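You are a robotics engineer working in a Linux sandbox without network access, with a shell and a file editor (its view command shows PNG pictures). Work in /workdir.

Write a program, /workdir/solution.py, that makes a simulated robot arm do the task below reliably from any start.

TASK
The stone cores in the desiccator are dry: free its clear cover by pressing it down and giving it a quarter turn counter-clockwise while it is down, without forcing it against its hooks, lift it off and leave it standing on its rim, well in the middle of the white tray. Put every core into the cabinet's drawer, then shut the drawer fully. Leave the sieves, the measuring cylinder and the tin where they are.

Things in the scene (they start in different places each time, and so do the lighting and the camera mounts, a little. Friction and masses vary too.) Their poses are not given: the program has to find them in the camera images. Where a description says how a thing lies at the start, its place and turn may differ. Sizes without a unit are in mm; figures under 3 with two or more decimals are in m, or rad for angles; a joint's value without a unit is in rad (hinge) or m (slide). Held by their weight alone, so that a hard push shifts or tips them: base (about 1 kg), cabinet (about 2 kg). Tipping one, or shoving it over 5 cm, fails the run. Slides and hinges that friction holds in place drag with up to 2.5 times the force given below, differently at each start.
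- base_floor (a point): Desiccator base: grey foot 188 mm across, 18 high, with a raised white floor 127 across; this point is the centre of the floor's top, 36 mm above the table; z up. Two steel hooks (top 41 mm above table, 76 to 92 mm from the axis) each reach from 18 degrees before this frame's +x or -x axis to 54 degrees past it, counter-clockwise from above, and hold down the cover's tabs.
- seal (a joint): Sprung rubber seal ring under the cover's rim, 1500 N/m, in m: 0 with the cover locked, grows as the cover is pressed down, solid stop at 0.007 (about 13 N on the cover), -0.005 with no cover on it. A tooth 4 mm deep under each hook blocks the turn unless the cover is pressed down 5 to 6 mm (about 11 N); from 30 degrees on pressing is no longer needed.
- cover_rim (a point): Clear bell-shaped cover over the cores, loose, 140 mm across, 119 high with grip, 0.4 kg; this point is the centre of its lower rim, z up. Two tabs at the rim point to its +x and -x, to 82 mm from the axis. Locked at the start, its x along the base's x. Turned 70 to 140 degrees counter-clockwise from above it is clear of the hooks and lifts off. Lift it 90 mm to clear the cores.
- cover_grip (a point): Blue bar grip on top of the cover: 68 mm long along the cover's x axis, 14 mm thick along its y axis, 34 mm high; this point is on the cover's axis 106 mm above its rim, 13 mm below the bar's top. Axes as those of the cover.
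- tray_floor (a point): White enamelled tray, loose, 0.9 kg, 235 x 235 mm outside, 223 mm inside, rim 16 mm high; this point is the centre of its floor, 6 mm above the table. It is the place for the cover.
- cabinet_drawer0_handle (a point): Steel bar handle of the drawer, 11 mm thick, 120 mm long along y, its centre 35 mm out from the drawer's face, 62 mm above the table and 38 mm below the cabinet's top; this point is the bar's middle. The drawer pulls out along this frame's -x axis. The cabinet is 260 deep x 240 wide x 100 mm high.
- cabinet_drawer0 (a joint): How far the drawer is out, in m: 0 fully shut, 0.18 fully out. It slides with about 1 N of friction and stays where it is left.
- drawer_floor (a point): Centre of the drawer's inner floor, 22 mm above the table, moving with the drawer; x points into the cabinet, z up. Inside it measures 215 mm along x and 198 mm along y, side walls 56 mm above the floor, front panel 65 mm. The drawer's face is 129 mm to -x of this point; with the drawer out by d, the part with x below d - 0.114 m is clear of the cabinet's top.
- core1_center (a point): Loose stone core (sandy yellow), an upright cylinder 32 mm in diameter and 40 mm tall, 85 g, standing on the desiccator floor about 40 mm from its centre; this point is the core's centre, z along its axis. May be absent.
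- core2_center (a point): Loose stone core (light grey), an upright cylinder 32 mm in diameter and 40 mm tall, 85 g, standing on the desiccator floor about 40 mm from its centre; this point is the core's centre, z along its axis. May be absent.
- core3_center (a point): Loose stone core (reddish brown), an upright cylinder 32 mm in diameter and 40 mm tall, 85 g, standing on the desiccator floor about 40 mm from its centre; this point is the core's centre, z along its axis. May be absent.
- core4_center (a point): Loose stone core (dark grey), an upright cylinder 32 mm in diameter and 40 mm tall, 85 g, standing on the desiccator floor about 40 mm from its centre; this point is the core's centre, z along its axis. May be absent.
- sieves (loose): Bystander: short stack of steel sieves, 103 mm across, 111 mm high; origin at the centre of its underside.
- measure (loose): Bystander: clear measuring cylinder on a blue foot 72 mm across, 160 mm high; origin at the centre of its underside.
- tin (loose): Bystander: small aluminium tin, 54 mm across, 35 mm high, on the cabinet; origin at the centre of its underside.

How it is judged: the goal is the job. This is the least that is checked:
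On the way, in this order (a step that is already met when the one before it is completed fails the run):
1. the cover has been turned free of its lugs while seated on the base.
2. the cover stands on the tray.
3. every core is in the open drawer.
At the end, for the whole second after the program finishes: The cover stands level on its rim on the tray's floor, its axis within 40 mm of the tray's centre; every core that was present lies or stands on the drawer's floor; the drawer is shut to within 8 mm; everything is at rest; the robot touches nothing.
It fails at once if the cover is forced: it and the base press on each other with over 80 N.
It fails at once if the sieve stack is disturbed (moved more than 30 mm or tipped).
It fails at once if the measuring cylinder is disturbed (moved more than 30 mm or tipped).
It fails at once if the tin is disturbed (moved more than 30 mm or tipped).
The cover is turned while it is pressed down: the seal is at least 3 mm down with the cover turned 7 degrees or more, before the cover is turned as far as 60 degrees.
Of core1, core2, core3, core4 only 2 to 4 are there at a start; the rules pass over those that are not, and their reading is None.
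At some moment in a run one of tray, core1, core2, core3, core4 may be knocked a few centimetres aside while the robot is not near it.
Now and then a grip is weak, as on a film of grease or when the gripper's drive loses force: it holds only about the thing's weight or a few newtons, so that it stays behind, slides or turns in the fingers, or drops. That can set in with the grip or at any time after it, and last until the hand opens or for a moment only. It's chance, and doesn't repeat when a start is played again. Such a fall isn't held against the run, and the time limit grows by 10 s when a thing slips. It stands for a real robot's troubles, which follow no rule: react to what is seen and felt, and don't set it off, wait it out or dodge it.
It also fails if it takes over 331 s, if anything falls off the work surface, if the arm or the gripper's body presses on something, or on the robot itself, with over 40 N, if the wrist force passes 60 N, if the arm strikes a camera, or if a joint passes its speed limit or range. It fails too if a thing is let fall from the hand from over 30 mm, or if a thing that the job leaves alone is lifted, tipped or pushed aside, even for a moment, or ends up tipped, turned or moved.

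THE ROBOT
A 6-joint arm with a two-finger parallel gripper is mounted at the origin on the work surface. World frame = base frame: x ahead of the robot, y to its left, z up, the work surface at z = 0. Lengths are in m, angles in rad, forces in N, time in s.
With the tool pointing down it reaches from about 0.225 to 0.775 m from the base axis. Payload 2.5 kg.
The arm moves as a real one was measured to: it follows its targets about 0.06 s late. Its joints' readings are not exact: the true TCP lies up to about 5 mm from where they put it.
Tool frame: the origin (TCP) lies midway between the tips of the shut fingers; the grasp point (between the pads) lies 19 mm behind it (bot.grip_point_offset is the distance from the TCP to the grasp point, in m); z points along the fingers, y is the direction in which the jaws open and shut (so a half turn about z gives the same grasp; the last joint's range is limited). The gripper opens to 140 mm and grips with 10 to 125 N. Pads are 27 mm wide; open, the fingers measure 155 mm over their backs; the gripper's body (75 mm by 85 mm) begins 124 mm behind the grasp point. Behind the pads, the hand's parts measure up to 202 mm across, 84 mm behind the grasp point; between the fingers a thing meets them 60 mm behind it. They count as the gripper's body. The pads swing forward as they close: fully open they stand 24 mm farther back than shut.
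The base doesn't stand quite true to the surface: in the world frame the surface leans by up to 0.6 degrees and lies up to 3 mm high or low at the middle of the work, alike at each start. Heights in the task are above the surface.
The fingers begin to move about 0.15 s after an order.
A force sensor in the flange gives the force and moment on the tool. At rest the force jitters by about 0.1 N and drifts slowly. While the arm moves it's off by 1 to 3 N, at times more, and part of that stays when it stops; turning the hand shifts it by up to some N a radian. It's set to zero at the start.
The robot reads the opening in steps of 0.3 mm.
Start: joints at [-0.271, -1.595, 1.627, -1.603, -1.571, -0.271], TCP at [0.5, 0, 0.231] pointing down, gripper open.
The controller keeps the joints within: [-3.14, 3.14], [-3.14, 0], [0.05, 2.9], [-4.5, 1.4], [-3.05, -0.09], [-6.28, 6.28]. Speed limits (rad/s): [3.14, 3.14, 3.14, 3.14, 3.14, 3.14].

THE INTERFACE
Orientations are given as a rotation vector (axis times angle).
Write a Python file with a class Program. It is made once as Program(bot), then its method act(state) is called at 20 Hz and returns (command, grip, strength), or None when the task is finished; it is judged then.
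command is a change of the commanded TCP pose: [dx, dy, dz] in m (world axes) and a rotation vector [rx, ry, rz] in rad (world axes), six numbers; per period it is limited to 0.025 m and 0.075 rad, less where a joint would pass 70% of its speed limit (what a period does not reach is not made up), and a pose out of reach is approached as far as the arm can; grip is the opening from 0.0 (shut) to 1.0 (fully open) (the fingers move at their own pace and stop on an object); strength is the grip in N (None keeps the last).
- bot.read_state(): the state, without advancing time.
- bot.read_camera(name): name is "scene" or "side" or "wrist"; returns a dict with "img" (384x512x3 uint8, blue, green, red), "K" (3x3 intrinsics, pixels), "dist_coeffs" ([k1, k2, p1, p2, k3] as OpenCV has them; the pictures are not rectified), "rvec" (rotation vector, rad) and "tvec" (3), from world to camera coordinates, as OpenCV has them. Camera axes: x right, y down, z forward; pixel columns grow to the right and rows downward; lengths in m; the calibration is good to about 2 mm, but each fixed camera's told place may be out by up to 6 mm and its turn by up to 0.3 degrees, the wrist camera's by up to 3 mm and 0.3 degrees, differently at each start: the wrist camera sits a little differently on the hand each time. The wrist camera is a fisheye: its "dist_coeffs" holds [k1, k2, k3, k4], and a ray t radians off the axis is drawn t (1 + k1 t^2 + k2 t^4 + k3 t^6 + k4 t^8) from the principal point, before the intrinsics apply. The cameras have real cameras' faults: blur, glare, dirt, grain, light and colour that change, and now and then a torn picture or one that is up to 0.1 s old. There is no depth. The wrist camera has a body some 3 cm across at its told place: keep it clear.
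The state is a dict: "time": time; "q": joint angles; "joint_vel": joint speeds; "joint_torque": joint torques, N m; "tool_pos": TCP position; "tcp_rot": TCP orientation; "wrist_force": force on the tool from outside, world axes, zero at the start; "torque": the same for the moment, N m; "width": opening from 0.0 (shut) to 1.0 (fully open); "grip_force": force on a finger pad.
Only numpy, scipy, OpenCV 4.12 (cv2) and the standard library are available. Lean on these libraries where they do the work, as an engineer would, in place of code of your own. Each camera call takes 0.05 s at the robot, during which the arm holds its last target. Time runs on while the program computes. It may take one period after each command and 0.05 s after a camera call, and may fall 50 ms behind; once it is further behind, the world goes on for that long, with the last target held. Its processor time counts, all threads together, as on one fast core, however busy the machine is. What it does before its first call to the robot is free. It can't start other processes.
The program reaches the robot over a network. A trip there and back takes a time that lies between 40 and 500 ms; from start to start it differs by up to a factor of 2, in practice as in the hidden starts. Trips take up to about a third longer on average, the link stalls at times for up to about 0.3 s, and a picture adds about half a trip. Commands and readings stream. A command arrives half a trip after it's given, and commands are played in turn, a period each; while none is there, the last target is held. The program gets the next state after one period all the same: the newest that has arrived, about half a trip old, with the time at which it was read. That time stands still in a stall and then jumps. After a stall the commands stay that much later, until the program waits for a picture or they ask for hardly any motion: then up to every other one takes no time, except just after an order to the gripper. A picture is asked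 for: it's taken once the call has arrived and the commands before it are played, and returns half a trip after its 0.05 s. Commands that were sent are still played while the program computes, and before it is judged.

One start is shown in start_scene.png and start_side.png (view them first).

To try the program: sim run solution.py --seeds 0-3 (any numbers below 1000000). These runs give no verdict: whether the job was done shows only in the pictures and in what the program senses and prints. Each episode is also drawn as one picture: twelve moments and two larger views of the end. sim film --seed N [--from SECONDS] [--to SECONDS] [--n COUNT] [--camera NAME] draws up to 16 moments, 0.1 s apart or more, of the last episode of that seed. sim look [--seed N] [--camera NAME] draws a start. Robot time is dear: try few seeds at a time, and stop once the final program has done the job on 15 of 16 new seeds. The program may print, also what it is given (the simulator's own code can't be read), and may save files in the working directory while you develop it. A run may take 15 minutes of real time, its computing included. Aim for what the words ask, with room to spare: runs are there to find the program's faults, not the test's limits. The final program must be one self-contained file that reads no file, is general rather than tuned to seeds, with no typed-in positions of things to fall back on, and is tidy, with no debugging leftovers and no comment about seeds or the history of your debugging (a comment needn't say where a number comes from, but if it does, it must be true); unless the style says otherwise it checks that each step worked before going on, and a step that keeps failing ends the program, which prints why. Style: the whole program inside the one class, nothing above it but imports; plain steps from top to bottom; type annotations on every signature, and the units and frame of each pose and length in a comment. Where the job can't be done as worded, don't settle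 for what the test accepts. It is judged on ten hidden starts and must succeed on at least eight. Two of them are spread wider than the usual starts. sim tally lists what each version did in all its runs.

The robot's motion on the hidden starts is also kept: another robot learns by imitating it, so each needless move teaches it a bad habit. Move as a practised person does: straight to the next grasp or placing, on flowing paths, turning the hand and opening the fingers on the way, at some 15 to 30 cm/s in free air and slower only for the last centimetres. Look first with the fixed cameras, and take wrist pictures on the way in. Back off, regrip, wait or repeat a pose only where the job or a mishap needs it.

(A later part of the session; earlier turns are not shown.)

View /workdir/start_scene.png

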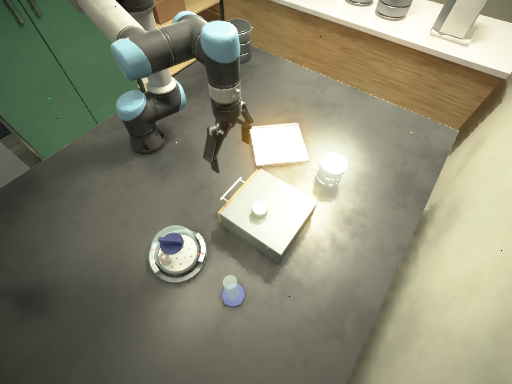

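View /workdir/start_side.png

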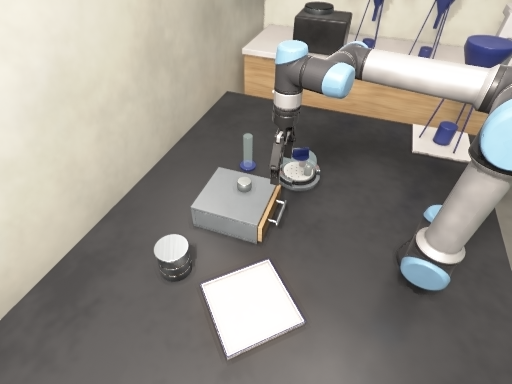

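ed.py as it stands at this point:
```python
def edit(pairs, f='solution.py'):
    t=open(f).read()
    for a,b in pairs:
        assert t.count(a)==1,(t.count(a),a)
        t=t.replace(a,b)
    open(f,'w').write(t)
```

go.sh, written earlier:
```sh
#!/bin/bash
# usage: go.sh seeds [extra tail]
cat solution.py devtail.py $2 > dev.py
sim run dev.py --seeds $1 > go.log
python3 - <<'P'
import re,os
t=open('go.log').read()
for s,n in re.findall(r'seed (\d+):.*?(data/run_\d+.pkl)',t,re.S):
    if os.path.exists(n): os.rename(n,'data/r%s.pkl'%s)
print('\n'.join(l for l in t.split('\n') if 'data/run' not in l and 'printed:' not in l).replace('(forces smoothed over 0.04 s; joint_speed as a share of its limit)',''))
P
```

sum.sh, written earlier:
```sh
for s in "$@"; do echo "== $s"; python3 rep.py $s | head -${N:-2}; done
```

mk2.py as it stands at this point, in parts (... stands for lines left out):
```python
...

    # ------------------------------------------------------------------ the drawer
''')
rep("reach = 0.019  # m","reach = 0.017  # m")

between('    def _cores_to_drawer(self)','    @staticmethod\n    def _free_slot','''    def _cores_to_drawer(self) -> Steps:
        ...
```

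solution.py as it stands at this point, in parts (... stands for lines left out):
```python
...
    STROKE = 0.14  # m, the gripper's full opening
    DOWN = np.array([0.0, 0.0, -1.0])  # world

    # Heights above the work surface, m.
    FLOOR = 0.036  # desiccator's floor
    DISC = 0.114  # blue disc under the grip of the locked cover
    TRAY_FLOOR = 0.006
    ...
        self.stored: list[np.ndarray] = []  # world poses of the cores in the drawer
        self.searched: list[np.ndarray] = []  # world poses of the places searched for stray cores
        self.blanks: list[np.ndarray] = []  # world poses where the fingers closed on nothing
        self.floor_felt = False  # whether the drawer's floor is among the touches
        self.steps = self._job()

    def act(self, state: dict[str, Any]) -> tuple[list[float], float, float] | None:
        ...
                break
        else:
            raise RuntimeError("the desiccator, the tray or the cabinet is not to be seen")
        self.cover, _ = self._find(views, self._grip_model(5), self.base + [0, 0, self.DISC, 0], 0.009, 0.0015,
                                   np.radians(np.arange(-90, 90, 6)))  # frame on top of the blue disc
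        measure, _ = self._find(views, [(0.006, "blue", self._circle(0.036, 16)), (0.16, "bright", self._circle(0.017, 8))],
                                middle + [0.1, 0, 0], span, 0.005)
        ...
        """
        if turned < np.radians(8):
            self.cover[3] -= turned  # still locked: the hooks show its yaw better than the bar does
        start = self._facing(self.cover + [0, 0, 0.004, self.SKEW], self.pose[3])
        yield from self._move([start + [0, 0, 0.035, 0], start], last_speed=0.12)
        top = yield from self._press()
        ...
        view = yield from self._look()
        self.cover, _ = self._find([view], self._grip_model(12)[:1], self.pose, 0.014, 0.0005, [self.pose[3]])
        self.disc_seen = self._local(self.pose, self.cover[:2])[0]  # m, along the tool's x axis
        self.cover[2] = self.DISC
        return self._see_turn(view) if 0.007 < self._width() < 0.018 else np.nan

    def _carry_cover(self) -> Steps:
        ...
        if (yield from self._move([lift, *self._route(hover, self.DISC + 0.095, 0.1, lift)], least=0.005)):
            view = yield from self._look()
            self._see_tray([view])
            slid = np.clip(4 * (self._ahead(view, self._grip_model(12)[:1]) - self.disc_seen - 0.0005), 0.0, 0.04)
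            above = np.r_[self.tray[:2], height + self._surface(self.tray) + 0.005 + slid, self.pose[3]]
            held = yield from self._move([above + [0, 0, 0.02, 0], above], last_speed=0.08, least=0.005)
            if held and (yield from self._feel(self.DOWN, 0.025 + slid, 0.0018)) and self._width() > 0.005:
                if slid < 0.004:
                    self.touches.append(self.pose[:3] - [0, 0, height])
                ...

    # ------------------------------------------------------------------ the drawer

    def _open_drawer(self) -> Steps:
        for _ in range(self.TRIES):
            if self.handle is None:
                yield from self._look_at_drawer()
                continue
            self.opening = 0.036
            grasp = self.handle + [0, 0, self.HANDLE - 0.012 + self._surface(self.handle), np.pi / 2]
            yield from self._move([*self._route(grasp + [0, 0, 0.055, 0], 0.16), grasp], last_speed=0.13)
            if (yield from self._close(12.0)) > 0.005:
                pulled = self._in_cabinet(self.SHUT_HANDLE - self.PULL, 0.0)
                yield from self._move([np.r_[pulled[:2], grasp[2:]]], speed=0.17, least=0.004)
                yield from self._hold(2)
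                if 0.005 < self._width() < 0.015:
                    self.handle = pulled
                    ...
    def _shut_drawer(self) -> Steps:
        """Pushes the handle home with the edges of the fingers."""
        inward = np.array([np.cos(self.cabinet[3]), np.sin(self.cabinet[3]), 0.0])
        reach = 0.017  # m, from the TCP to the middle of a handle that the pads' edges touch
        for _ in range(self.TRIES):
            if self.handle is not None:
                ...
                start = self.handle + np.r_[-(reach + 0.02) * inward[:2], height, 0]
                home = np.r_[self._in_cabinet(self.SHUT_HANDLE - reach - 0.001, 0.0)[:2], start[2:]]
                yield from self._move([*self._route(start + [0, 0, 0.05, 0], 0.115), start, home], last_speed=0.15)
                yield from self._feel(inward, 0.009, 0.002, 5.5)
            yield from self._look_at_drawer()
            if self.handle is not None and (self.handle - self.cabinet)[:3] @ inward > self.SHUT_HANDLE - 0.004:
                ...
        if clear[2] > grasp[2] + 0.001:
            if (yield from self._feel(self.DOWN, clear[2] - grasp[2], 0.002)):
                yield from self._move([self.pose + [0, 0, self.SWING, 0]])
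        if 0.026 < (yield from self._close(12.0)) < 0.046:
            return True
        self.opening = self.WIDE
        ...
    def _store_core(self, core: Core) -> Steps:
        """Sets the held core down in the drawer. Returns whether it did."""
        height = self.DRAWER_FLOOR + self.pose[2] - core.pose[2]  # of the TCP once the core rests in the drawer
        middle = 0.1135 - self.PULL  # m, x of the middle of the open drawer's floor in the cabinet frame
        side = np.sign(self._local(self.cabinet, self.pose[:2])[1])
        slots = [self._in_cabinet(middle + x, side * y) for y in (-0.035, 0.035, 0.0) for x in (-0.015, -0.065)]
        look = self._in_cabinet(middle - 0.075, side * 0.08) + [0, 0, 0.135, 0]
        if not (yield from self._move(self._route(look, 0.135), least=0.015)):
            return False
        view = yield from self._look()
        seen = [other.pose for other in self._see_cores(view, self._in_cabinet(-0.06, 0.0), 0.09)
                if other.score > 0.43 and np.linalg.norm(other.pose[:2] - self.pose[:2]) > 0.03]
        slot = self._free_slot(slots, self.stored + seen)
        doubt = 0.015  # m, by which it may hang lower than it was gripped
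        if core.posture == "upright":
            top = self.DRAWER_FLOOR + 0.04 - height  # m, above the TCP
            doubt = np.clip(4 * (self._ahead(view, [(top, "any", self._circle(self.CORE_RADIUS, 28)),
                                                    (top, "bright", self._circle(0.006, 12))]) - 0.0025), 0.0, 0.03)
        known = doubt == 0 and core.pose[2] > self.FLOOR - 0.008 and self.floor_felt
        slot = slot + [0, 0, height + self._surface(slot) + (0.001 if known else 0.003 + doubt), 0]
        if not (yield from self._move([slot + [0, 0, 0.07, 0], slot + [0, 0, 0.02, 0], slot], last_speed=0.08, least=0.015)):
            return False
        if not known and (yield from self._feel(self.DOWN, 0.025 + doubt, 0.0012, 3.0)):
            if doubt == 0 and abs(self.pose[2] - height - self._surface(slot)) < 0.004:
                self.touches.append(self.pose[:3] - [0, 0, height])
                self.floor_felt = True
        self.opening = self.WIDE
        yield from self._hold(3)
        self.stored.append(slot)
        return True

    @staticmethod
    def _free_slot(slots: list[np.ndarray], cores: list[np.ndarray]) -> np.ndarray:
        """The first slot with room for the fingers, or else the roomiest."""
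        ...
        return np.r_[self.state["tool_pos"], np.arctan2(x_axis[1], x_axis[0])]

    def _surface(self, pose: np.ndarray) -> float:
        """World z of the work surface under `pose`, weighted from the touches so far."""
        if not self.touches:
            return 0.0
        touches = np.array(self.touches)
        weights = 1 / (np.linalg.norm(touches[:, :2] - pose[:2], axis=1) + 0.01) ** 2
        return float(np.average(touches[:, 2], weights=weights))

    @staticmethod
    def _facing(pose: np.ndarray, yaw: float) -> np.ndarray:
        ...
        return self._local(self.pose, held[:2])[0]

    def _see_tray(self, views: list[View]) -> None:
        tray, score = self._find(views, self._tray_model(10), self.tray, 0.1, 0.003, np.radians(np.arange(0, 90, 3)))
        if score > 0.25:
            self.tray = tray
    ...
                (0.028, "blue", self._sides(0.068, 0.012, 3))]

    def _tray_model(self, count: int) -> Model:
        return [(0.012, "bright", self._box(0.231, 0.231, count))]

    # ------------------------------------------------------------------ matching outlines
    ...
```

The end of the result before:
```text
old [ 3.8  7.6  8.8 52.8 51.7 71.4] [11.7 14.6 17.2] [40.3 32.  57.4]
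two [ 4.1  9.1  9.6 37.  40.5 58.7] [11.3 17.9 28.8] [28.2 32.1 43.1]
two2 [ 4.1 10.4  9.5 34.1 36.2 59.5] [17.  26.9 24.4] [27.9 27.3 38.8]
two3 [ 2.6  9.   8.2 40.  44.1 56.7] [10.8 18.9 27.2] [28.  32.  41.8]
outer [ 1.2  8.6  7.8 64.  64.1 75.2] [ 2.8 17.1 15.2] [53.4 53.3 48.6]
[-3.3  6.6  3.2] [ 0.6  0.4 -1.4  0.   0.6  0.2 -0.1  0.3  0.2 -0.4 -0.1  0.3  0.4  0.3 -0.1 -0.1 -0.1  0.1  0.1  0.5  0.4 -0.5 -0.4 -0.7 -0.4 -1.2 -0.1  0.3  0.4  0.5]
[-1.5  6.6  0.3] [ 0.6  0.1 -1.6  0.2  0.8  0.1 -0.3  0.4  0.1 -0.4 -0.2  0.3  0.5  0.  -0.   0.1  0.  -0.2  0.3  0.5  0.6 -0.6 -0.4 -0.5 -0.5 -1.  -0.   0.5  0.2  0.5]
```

```bash
cd /workdir && python3 - <<'P'
from ed import edit
edit([
('[(0.012, "bright", self._box(0.231, 0.231, count))]','[(0.016, "bright", self._box(0.234, 0.234, count))]'),
('self._tray_model(10), self.tray, 0.1, 0.003,','self._tray_model(10), self.tray, 0.1, 0.002,'),
('''        """World z of the work surface under `pose`, weighted from the touches so far."""
        if not self.touches:
            return 0.0
        touches = np.array(self.touches)
        weights = 1 / (np.linalg.norm(touches[:, :2] - pose[:2], axis=1) + 0.01) ** 2
        return float(np.average(touches[:, 2], weights=weights))
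''','''        """World z of the work surface under `pose`: the robot's lean, corrected by the touches so far."""
        points = np.array([pose[:3], *self.touches])
        lean = self.LEAN @ [np.ones(len(points)), points[:, 1], np.linalg.norm(points[:, :2], axis=1)]
        weights = 1 / (np.linalg.norm(points[1:, :2] - pose[:2], axis=1) + 0.05) ** 2
        return float(lean[0] + weights @ (points[1:, 2] - lean[1:]) / (weights.sum() + 1.0))
'''),
('''    # Heights above the work surface, m.
''','''    # The work surface's z as the robot reads it, fitted to touches: m, per m of y, and per m of reach.
    LEAN = np.array([-0.0033, 0.0066, 0.0032])

    # Heights above the work surface, m.
'''),
('''        self.floor_felt = False  # whether the drawer's floor is among the touches
''',''),
('''self.base + [0, 0, self.DISC, 0], 0.009, 0.0015,
                                   np.radians(np.arange(-90, 90, 6)))  # frame on top of the blue disc''','''self.base + [0, 0, self.DISC + self._surface(self.base), 0],
                                   0.009, 0.0015, np.radians(np.arange(-90, 90, 6)))  # frame on top of the blue disc'''),
('self.cover + [0, 0, 0.004, self.SKEW]','self.cover + [0, 0, 0.001, self.SKEW]'),
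('        self.cover[2] = self.DISC\n','        self.cover[2] = self.DISC + self._surface(self.cover)\n'),
('self._surface(self.tray) + 0.005 + slid','self._surface(self.tray) + 0.004 + slid'),
('0.025 + slid, 0.0018)','0.025 + slid, 0.0015)'),
('- self.disc_seen - 0.0005)','- self.disc_seen - 0.001)'),
('''                yield from self._move([np.r_[pulled[:2], grasp[2:]]], speed=0.17, least=0.004)
''','''                yield from self._move([pulled + [0, 0, height + self._surface(pulled), np.pi / 2]], speed=0.17, least=0.004)
'''),
('''            grasp = self.handle + [0, 0, self.HANDLE - 0.012 + self._surface(self.handle), np.pi / 2]
''','''            grasp = self.handle + [0, 0, height + self._surface(self.handle), np.pi / 2]
'''),
('''    def _open_drawer(self) -> Steps:
''','''    def _open_drawer(self) -> Steps:
        height = self.HANDLE - 0.012  # of the TCP above the work surface
'''),
("reach = 0.017  # m","reach = 0.019  # m"),
("self._feel(inward, 0.009, 0.002, 5.5)","self._feel(inward, 0.009, 0.0016, 5.5)"),
('''        middle = 0.1135 - self.PULL  # m, x of the middle of the open drawer's floor in the cabinet frame
''',''),
("self._in_cabinet(middle + x, side * y) for y in (-0.035, 0.035, 0.0) for x in (-0.015, -0.065)]","self._in_cabinet(x, side * y) for y in (-0.035, 0.035, 0.0) for x in (-0.042, -0.09)]"),
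("self._in_cabinet(middle - 0.075, side * 0.08)","self._in_cabinet(-0.105, side * 0.08)"),
("doubt = 0.015  # m","doubt = 0.01  # m"),
('''        known = doubt == 0 and core.pose[2] > self.FLOOR - 0.008 and self.floor_felt
        slot = slot + [0, 0, height + self._surface(slot) + (0.001 if known else 0.003 + doubt), 0]
''','''        slot = slot + [0, 0, height + self._surface(slot) + 0.0018 + doubt, 0]
'''),
('''        if not known and (yield from self._feel(self.DOWN, 0.025 + doubt, 0.0012, 3.0)):
            if doubt == 0 and abs(self.pose[2] - height - self._surface(slot)) < 0.004:
                self.touches.append(self.pose[:3] - [0, 0, height])
                self.floor_felt = True
''','''        if doubt > 0:
            yield from self._feel(self.DOWN, 0.025 + doubt, 0.0018, 3.0)
'''),
('''        if core.posture == "upright":
            top''','''        if core.posture == "upright" and height < self.DRAWER_FLOOR + 0.02:
            top'''),
("self._close(12.0)) < 0.046","self._close(10.0)) < 0.046"),
])
P
grep -n "_free_slot" -A5 solution.py | tail -8
cat > drop.py <<'P'
_Q=Program
class Program(_Q):
    n=0; m=0; done=False; done2=False
    def hook(s,r,st):
        t=s.tag(); k=int(abs(s.start_views[0]['tvec'][0])*1e5)%1000
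        if t.endswith('carry_cover/move'):
            s.n+=1
            if not s.done and s.n>=CT:
                if s.n>=CT+2: s.done=True
                return r[0],.3,r[2]
        if t.endswith('store_core/move') and len(s.stored)==1:
            s.m+=1
            if not s.done2 and s.m>=KT:
                if s.m>=KT+2: s.done2=True
                return r[0],.4,r[2]
        return r
P
(echo "CT=36;KT=18"; cat drop.py) > d1.py; ./go.sh 31,32 d1.py; N=2 bash sum.sh 31 32
```

```text
460-                                                    (top, "bright", self._circle(0.006, 12))]) - 0.0025), 0.0, 0.03)
--
472:    def _free_slot(slots: list[np.ndarray], cores: list[np.ndarray]) -> np.ndarray:
473-        """The first slot with room for the fingers, or else the roomiest."""
474-        room = [min([0.046] + [np.linalg.norm(core[:2] - slot[:2]) for core in cores]) for slot in slots]
475-        return slots[int(np.argmax(room))]
476-
477-    # ------------------------------------------------------------------ moving and feeling
seed 31: ran (13.66 s, 0.12 s of it while the program computed)
  peaks : {'wrist_N': 13.1, 'joint_speed': 0.48}
    Stopped: the cover is not to be seen standing anywhere near
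seed 32: ran (61.11 s, 0.33 s of it while the program computed)
  peaks : {'wrist_N': 30.04, 'joint_speed': 0.48}
    Done.
seed 31 drawn, picture: /workdir/pics/film_81_31.png
seed 32 drawn, picture: /workdir/pics/film_81_32.png
2 run

== 31
EV 0.9 out 9.2 | 3.2 turn -0 | 5.6 turn 36 | 7.5 turn 90
touch [(518.0, -401.0, -3.9)]
== 32
EV 0.7 out 6.8 | 2.5 turn -2 | 4.8 turn 28 | 7.2 turn 60 | 8.5 turn 96 | 18.4 ah 0.2 ds 2.3 | 20.5 ah 0.0 ds 0.2 | 22.4 ontray True 0.0 | 24.7 out -0.1 | 31.5 cores u88,u82,u32 | 35.6 cores u89,u79 | 39.5 cores  | 39.5 ah 1.0 | 43.4 cores u79 | 46.9 cores u66 | 46.9 ah 5.0 | 48.1 cores u89,u70,u33 | 53.1 cores u61 | 53.1 ah 1.0 | 55.1 strays (0.43 -0.09)4.0,(0.45 -0.37)4.1,(0.45 -0.09)2.9,(0.56 -0.10)5.7,(0.60 -0.12)3.2 | 59.3 out -0.7 | 59.7 ontray True 2.0
touch [(433.5, -252.0, -2.7), (424.0, 412.0, 4.0)]
```

View /workdir/pics/film_81_31.png

```bash
cd /workdir && python3 rep.py 31 | tail -1; cp pics/z.png pics/z31.png; python3 rep.py 32 t | cut -c1-150 | sed -n 3,90p
```

View /workdir/pics/z31.png

View /workdir/pics/z.png

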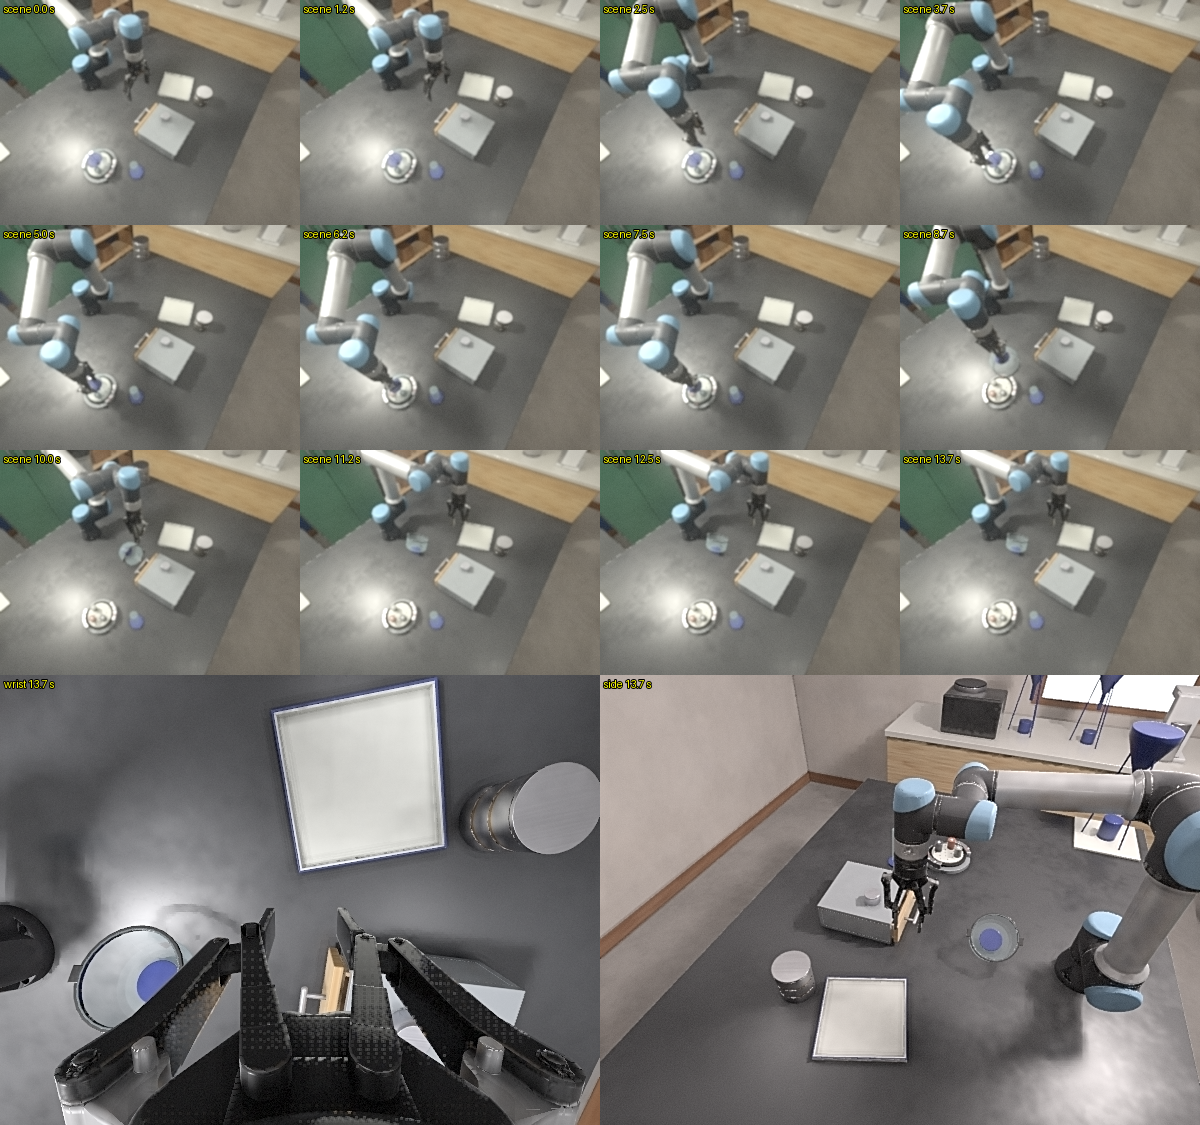

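```text
scores survey:0.48 survey:0.92 survey:0.67 survey:0.54 survey:0.68 survey:0.85 see_handle:0.69 see_handle:0.56 see_handle:0.92 grip_cover:0.61 grip_cover:0.57 see_turn:0.47 look_at_turn:0.45 see_turn:0.38 look_at_turn:0.50 see_turn:0.47 relocate_cover:0.23 relocate_cover:0.23 relocate_cover:0.22 relocate_cover:0.22 relocate_cover:0.20 relocate_cover:0.18 relocate_cover:0.19 relocate_cover:0.19 relocate_cover:0.18 relocate_cover:0.18 relocate_cover:0.17
scores survey:0.49 survey:0.72 survey:0.64 survey:0.55 survey:0.64 survey:0.74 see_handle:0.71 see_handle:0.63 see_handle:0.86 grip_cover:0.64 grip_co
 0.00  28 cover_to_tray/grip_cover/move                              [ 430.5 -248.   175.7]   33 Fz -1.8..3.0 lat 1.1 w 55.1
 2.08   2 cover_to_tray/grip_cover/look/hold                         [ 430.5 -248.   175.7]   33 Fz -0.4..-0.4 lat 0.9 w 55.1
 2.20  17 cover_to_tray/grip_cover/unlock/move                       [ 433.5 -252.   111.7]   35 Fz -1.9..1.2 lat 0.6 w 55.1
 3.32  13 cover_to_tray/grip_cover/unlock/press                      [ 433.5 -252.   103.4]   35 Fz -0.7..9.2 lat 5.1 w 55.1
 3.97   9 cover_to_tray/grip_cover/unlock/flick                      [ 433.5 -252.   105.4]   56 Fz 6.5..12.2 lat 9.2 w 30.1
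 4.42   2 cover_to_tray/grip_cover/unlock/look_at_turn/look/hold     [ 433.5 -252.   105.4]   56 Fz 10.7..11.6 lat 2.2 w 12.6
 4.52   4 cover_to_tray/grip_cover/unlock/hold                       [ 433.5 -252.   105.4]   56 Fz 8.8..9.1 lat 0.3 w 14.2
 4.96  26 cover_to_tray/grip_cover/unlock/move                       [ 436.  -248.   103.4]  101 Fz -1.5..9.0 lat 9.2 w 55.1
 6.25   9 cover_to_tray/grip_cover/unlock/flick                      [ 436.  -248.   105.4]  122 Fz 9.1..10.7 lat 12.6 w 30.1
 6.71   2 cover_to_tray/grip_cover/unlock/look_at_turn/look/hold     [ 436.  -248.   105.4]  122 Fz 10.6..11.0 lat 0.8 w 16.4
 6.72   1 cover_to_tray/grip_cover/unlock                            [ 436. -248.  110.]  122 Fz 10.6..10.6 lat 0.4 w 16.4
 7.21  20 cover_to_tray/grip_cover/unlock/move                       [ 436.6 -246.8  110. ]  159 Fz 2.5..9.9 lat 4.7 w 12.1
 8.20   2 cover_to_tray/grip_cover/unlock/look_at_turn/look/hold     [ 436.6 -246.8  110. ]  159 Fz 3.2..4.3 lat 3.4 w 12.1
 8.31  51 cover_to_tray/carry_cover/move                             [420.5 269.9 209. ]  106 Fz -6.2..3.8 lat 6.0 w 0.0
11.09   3 cover_to_tray/carry_cover/relocate_cover/hold              [420.5 269.9 209. ]  106 Fz -0.7..0.5 lat 0.7 w 0.0
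11.24   9 cover_to_tray/carry_cover/relocate_cover/move              [420.5 269.9 209. ]  106 Fz 0.2..1.2 lat 0.8 w 54.8
11.69   2 cover_to_tray/carry_cover/relocate_cover/look/hold         [420.5 269.9 209. ]  106 Fz 0.1..0.5 lat 0.1 w 55.1
11.79  17 cover_to_tray/grip_cover/move                              [449.8 174.4 160. ]  114 Fz -1.0..1.6 lat 0.8 w 55.1
13.35   2 cover_to_tray/grip_cover/look/hold                         [449.8 174.4 160. ]  114 Fz -0.7..-0.3 lat 0.7 w 55.1
13.45  17 cover_to_tray/grip_cover/move                              [449.3 173.4 103. ]  112 Fz -0.6..1.6 lat 0.3 w 55.1
14.53  51 cover_to_tray/grip_cover/feel                              [449.3 173.4  83.8]  112 Fz -1.1..8.5 lat 3.5 w 55.1
17.08   9 cover_to_tray/grip_cover/move                              [449.3 173.4  88.8]  112 Fz -0.4..30.5 lat 17.7 w 55.1
17.53   4 cover_to_tray/grip_cover/close/hold                        [449.3 173.4  88.8]  112 Fz -0.3..0.5 lat 0.1 w 55.1
17.73   6 cover_to_tray/grip_cover/close                             [449.3 173.4  88.8]  112 Fz -0.5..-0.2 lat 3.4 w 16.2
18.03   2 cover_to_tray/grip_cover/look/hold                         [449.3 173.4  88.8]  112 Fz 0.1..0.4 lat 0.7 w 13.2
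18.13  37 cover_to_tray/carry_cover/move                             [416. 414. 153.]   91 Fz -6.3..0.4 lat 2.4 w 13.2
20.23   2 cover_to_tray/carry_cover/look/hold                        [416. 414. 153.]   91 Fz -4.5..-4.3 lat 0.5 w 13.2
20.32  16 cover_to_tray/carry_cover/move                             [424.  412.   98.8]   91 Fz -5.3..-1.2 lat 0.4 w 13.2
21.36  12 cover_to_tray/carry_cover/feel                             [424. 412.  97.]   91 Fz -4.9..3.2 lat 1.6 w 13.2
21.97   1 cover_to_tray/carry_cover/hold                             [424. 412.  97.]   91 Fz 6.8..6.8 lat 2.7 w 13.2
22.00   2 cover_to_tray/carry_cover/look/hold                        [424. 412.  97.]   91 Fz 9.6..13.8 lat 5.8 w 13.2
22.12  40 open_drawer/look_at_drawer/move                            [465.3  62.8 130. ]    1 Fz -2.3..2.1 lat 2.4 w 40.0
24.38   2 open_drawer/look_at_drawer/look/hold                       [465.3  62.8 130. ]    1 Fz -1.4..-1.0 lat 0.5 w 40.0
24.48  47 open_drawer/move                                           [515.3  64.2  50.3]   91 Fz -1.5..2.0 lat 0.2 w 35.9
27.07   4 open_drawer/close/hold                                     [515.3  64.2  50.3]   91 Fz -0.7..0.8 lat 0.1 w 35.9
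27.25   4 open_drawer/close                                          [515.3  64.2  50.3]   91 Fz 0.4..0.7 lat 0.1 w 24.1
27.47  27 open_drawer/move                                           [360.2  62.2  49.8]   91 Fz -4.3..8.1 lat 10.4 w 9.9
28.75   5 open_drawer/hold                                           [360.2  62.2  49.8]   91 Fz -2.4..-2.0 lat 3.6 w 9.9
29.07  40 cores_to_drawer/look_at_cores/move                         [ 345.1 -248.   150. ]    1 Fz -1.6..2.9 lat 3.0 w 55.1
31.07   2 cores_to_drawer/look_at_cores/look/hold                    [ 345.1 -248.   150. ]    1 Fz -0.7..0.6 lat 0.8 w 55.1
31.17  30 cores_to_drawer/grip_core/move                             [ 412.6 -264.3   45.4]   46 Fz -1.2..1.7 lat 0.9 w 55.1
33.07   4 cores_to_drawer/grip_core/close/hold                       [ 412.6 -264.3   45.4]   46 Fz -0.8..0.2 lat 0.1 w 55.1
33.27   4 cores_to_drawer/grip_core/close                            [ 412.6 -264.3   45.4]   46 Fz -0.0..0.4 lat 0.1 w 41.1
33.48  15 cores_to_drawer/store_core/move                            [ 421.4 -219.8  134.7]   38 Fz -2.0..2.5 lat 0.6 w 0.0
34.23  20 cores_to_drawer/look_at_cores/move                         [ 367.4 -215.   130. ]    1 Fz -1.3..2.1 lat 0.6 w 55.1
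35.23   2 cores_to_drawer/look_at_cores/look/hold                    [ 367.4 -215.   130. ]    1 Fz 0.4..0.6 lat 0.2 w 55.1
35.32  28 cores_to_drawer/grip_core/move                             [ 412.1 -264.7   45.4]   41 Fz -2.1..2.2 lat 0.4 w 55.1
37.05   4 cores_to_drawer/grip_core/close/hold                       [ 412.1 -264.7   45.4]   41 Fz -0.9..0.3 lat 0.1 w 55.1
37.25   4 cores_to_drawer/grip_core/close                            [ 412.1 -264.7   45.4]   41 Fz 0.3..0.5 lat 0.1 w 43.0
37.45  33 cores_to_drawer/store_core/move                            [461.8 -16.5 135. ]    1 Fz -3.3..3.0 lat 1.5 w 31.2
39.08   2 cores_to_drawer/store_core/look/hold                       [461.8 -16.5 135. ]    1 Fz -0.2..-0.0 lat 1.0 w 31.2
39.20  27 cores_to_drawer/store_core/move                            [523.2  99.3  36.5]    1 Fz -1.7..0.9 lat 0.9 w 31.2
40.69   3 cores_to_drawer/store_core/hold                            [523.2  99.3  36.5]    1 Fz -1.2..-1.2 lat 0.0 w 31.2
40.95  40 cores_to_drawer/look_at_cores/move                         [ 370.8 -214.1  130. ]    1 Fz -2.8..2.4 lat 0.9 w 55.1
42.95   2 cores_to_drawer/look_at_cores/look/hold                    [ 370.8 -214.1  130. ]    1 Fz 0.1..0.9 lat 0.7 w 55.1
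43.05  21 cores_to_drawer/grip_core/move                             [ 420.8 -213.4   45.5]    1 Fz -0.9..1.0 lat 0.9 w 55.1
44.52   4 cores_to_drawer/grip_core/close/hold                       [ 420.8 -213.4   45.5]    1 Fz -0.6..0.4 lat 0.1 w 55.1
44.72   4 cores_to_drawer/grip_core/close                            [ 420.8 -213.4   45.5]    1 Fz -0.0..0.4 lat 0.1 w 41.1
44.92  29 cores_to_drawer/store_core/move                            [461.8 -16.5 135. ]    1 Fz -3.0..2.1 lat 3.8 w 55.9
46.37   2 cores_to_drawer/store_core/look/hold                       [461.8 -16.5 135. ]    1 Fz -1.1..0.1 lat 1.0 w 37.8
46.47   4 cores_to_drawer/store_core/move                            [461.8 -16.  134.9]    1 Fz -1.0..0.1 lat 1.1 w 0.0
47.05  15 cores_to_drawer/look_at_cores/move                         [371.8 -17.6 150. ]    1 Fz -0.7..0.8 lat 1.5 w 55.1
47.80   2 cores_to_drawer/look_at_cores/look/hold                    [371.8 -17.6 150. ]    1 Fz -0.9..0.4 lat 0.7 w 55.1
47.90  42 cores_to_drawer/grip_core/move                             [450.5 -72.6  11.2]  -84 Fz -1.6..27.0 lat 21.8 w 55.1
50.30   4 cores_to_drawer/grip_core/close/hold                       [450.5 -72.6  11.2]  -84 Fz 0.1..1.5 lat 2.0 w 55.1
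50.50   4 cores_to_drawer/grip_core/close                            [450.5 -72.6  11.2]  -84 Fz -0.5..0.9 lat 5.5 w 41.1
50.69  42 cores_to_drawer/store_core/move                            [461.8 -16.5 135. ]    1 Fz -4.5..9.0 lat 9.5 w 31.2
52.80   2 cores_to_drawer/store_core/look/hold                       [461.8 -16.5 135. ]    1 Fz -1.5..-1.0 lat 0.2 w 31.2
52.90  26 cores_to_drawer/store_core/move                            [475.3  98.7  36.4]    1 Fz -2.2..1.2 lat 0.9 w 31.2
54.44   3 cores_to_drawer/store_core/hold                            [475.3  98.7  36.4]    1 Fz -0.7..-0.5 lat 0.2 w 31.2
54.59  52 shut_drawer/move                                           [495.2  64.   51.8]    1 Fz -1.3..3.6 lat 4.6 w 55.1
57.67  10 shut_drawer/feel                                           [496.   64.   51.8]    1 Fz 0.2..2.6 lat 7.8 w 55.1
58.17  15 shut_drawer/look_at_drawer/move                            [465.7  63.6 130. ]    1 Fz -2.6..5.7 lat 14.2 w 55.1
58.92   2 shut_drawer/look_at_drawer/look/hold                       [465.7  63.6 130. ]    1 Fz 0.5..1.1 lat 0.3 w 55.1
59.02   1                                                            [465.7  63.6 130. ]    1 Fz 0.2..0.2 lat 0.1 w 55.1
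```

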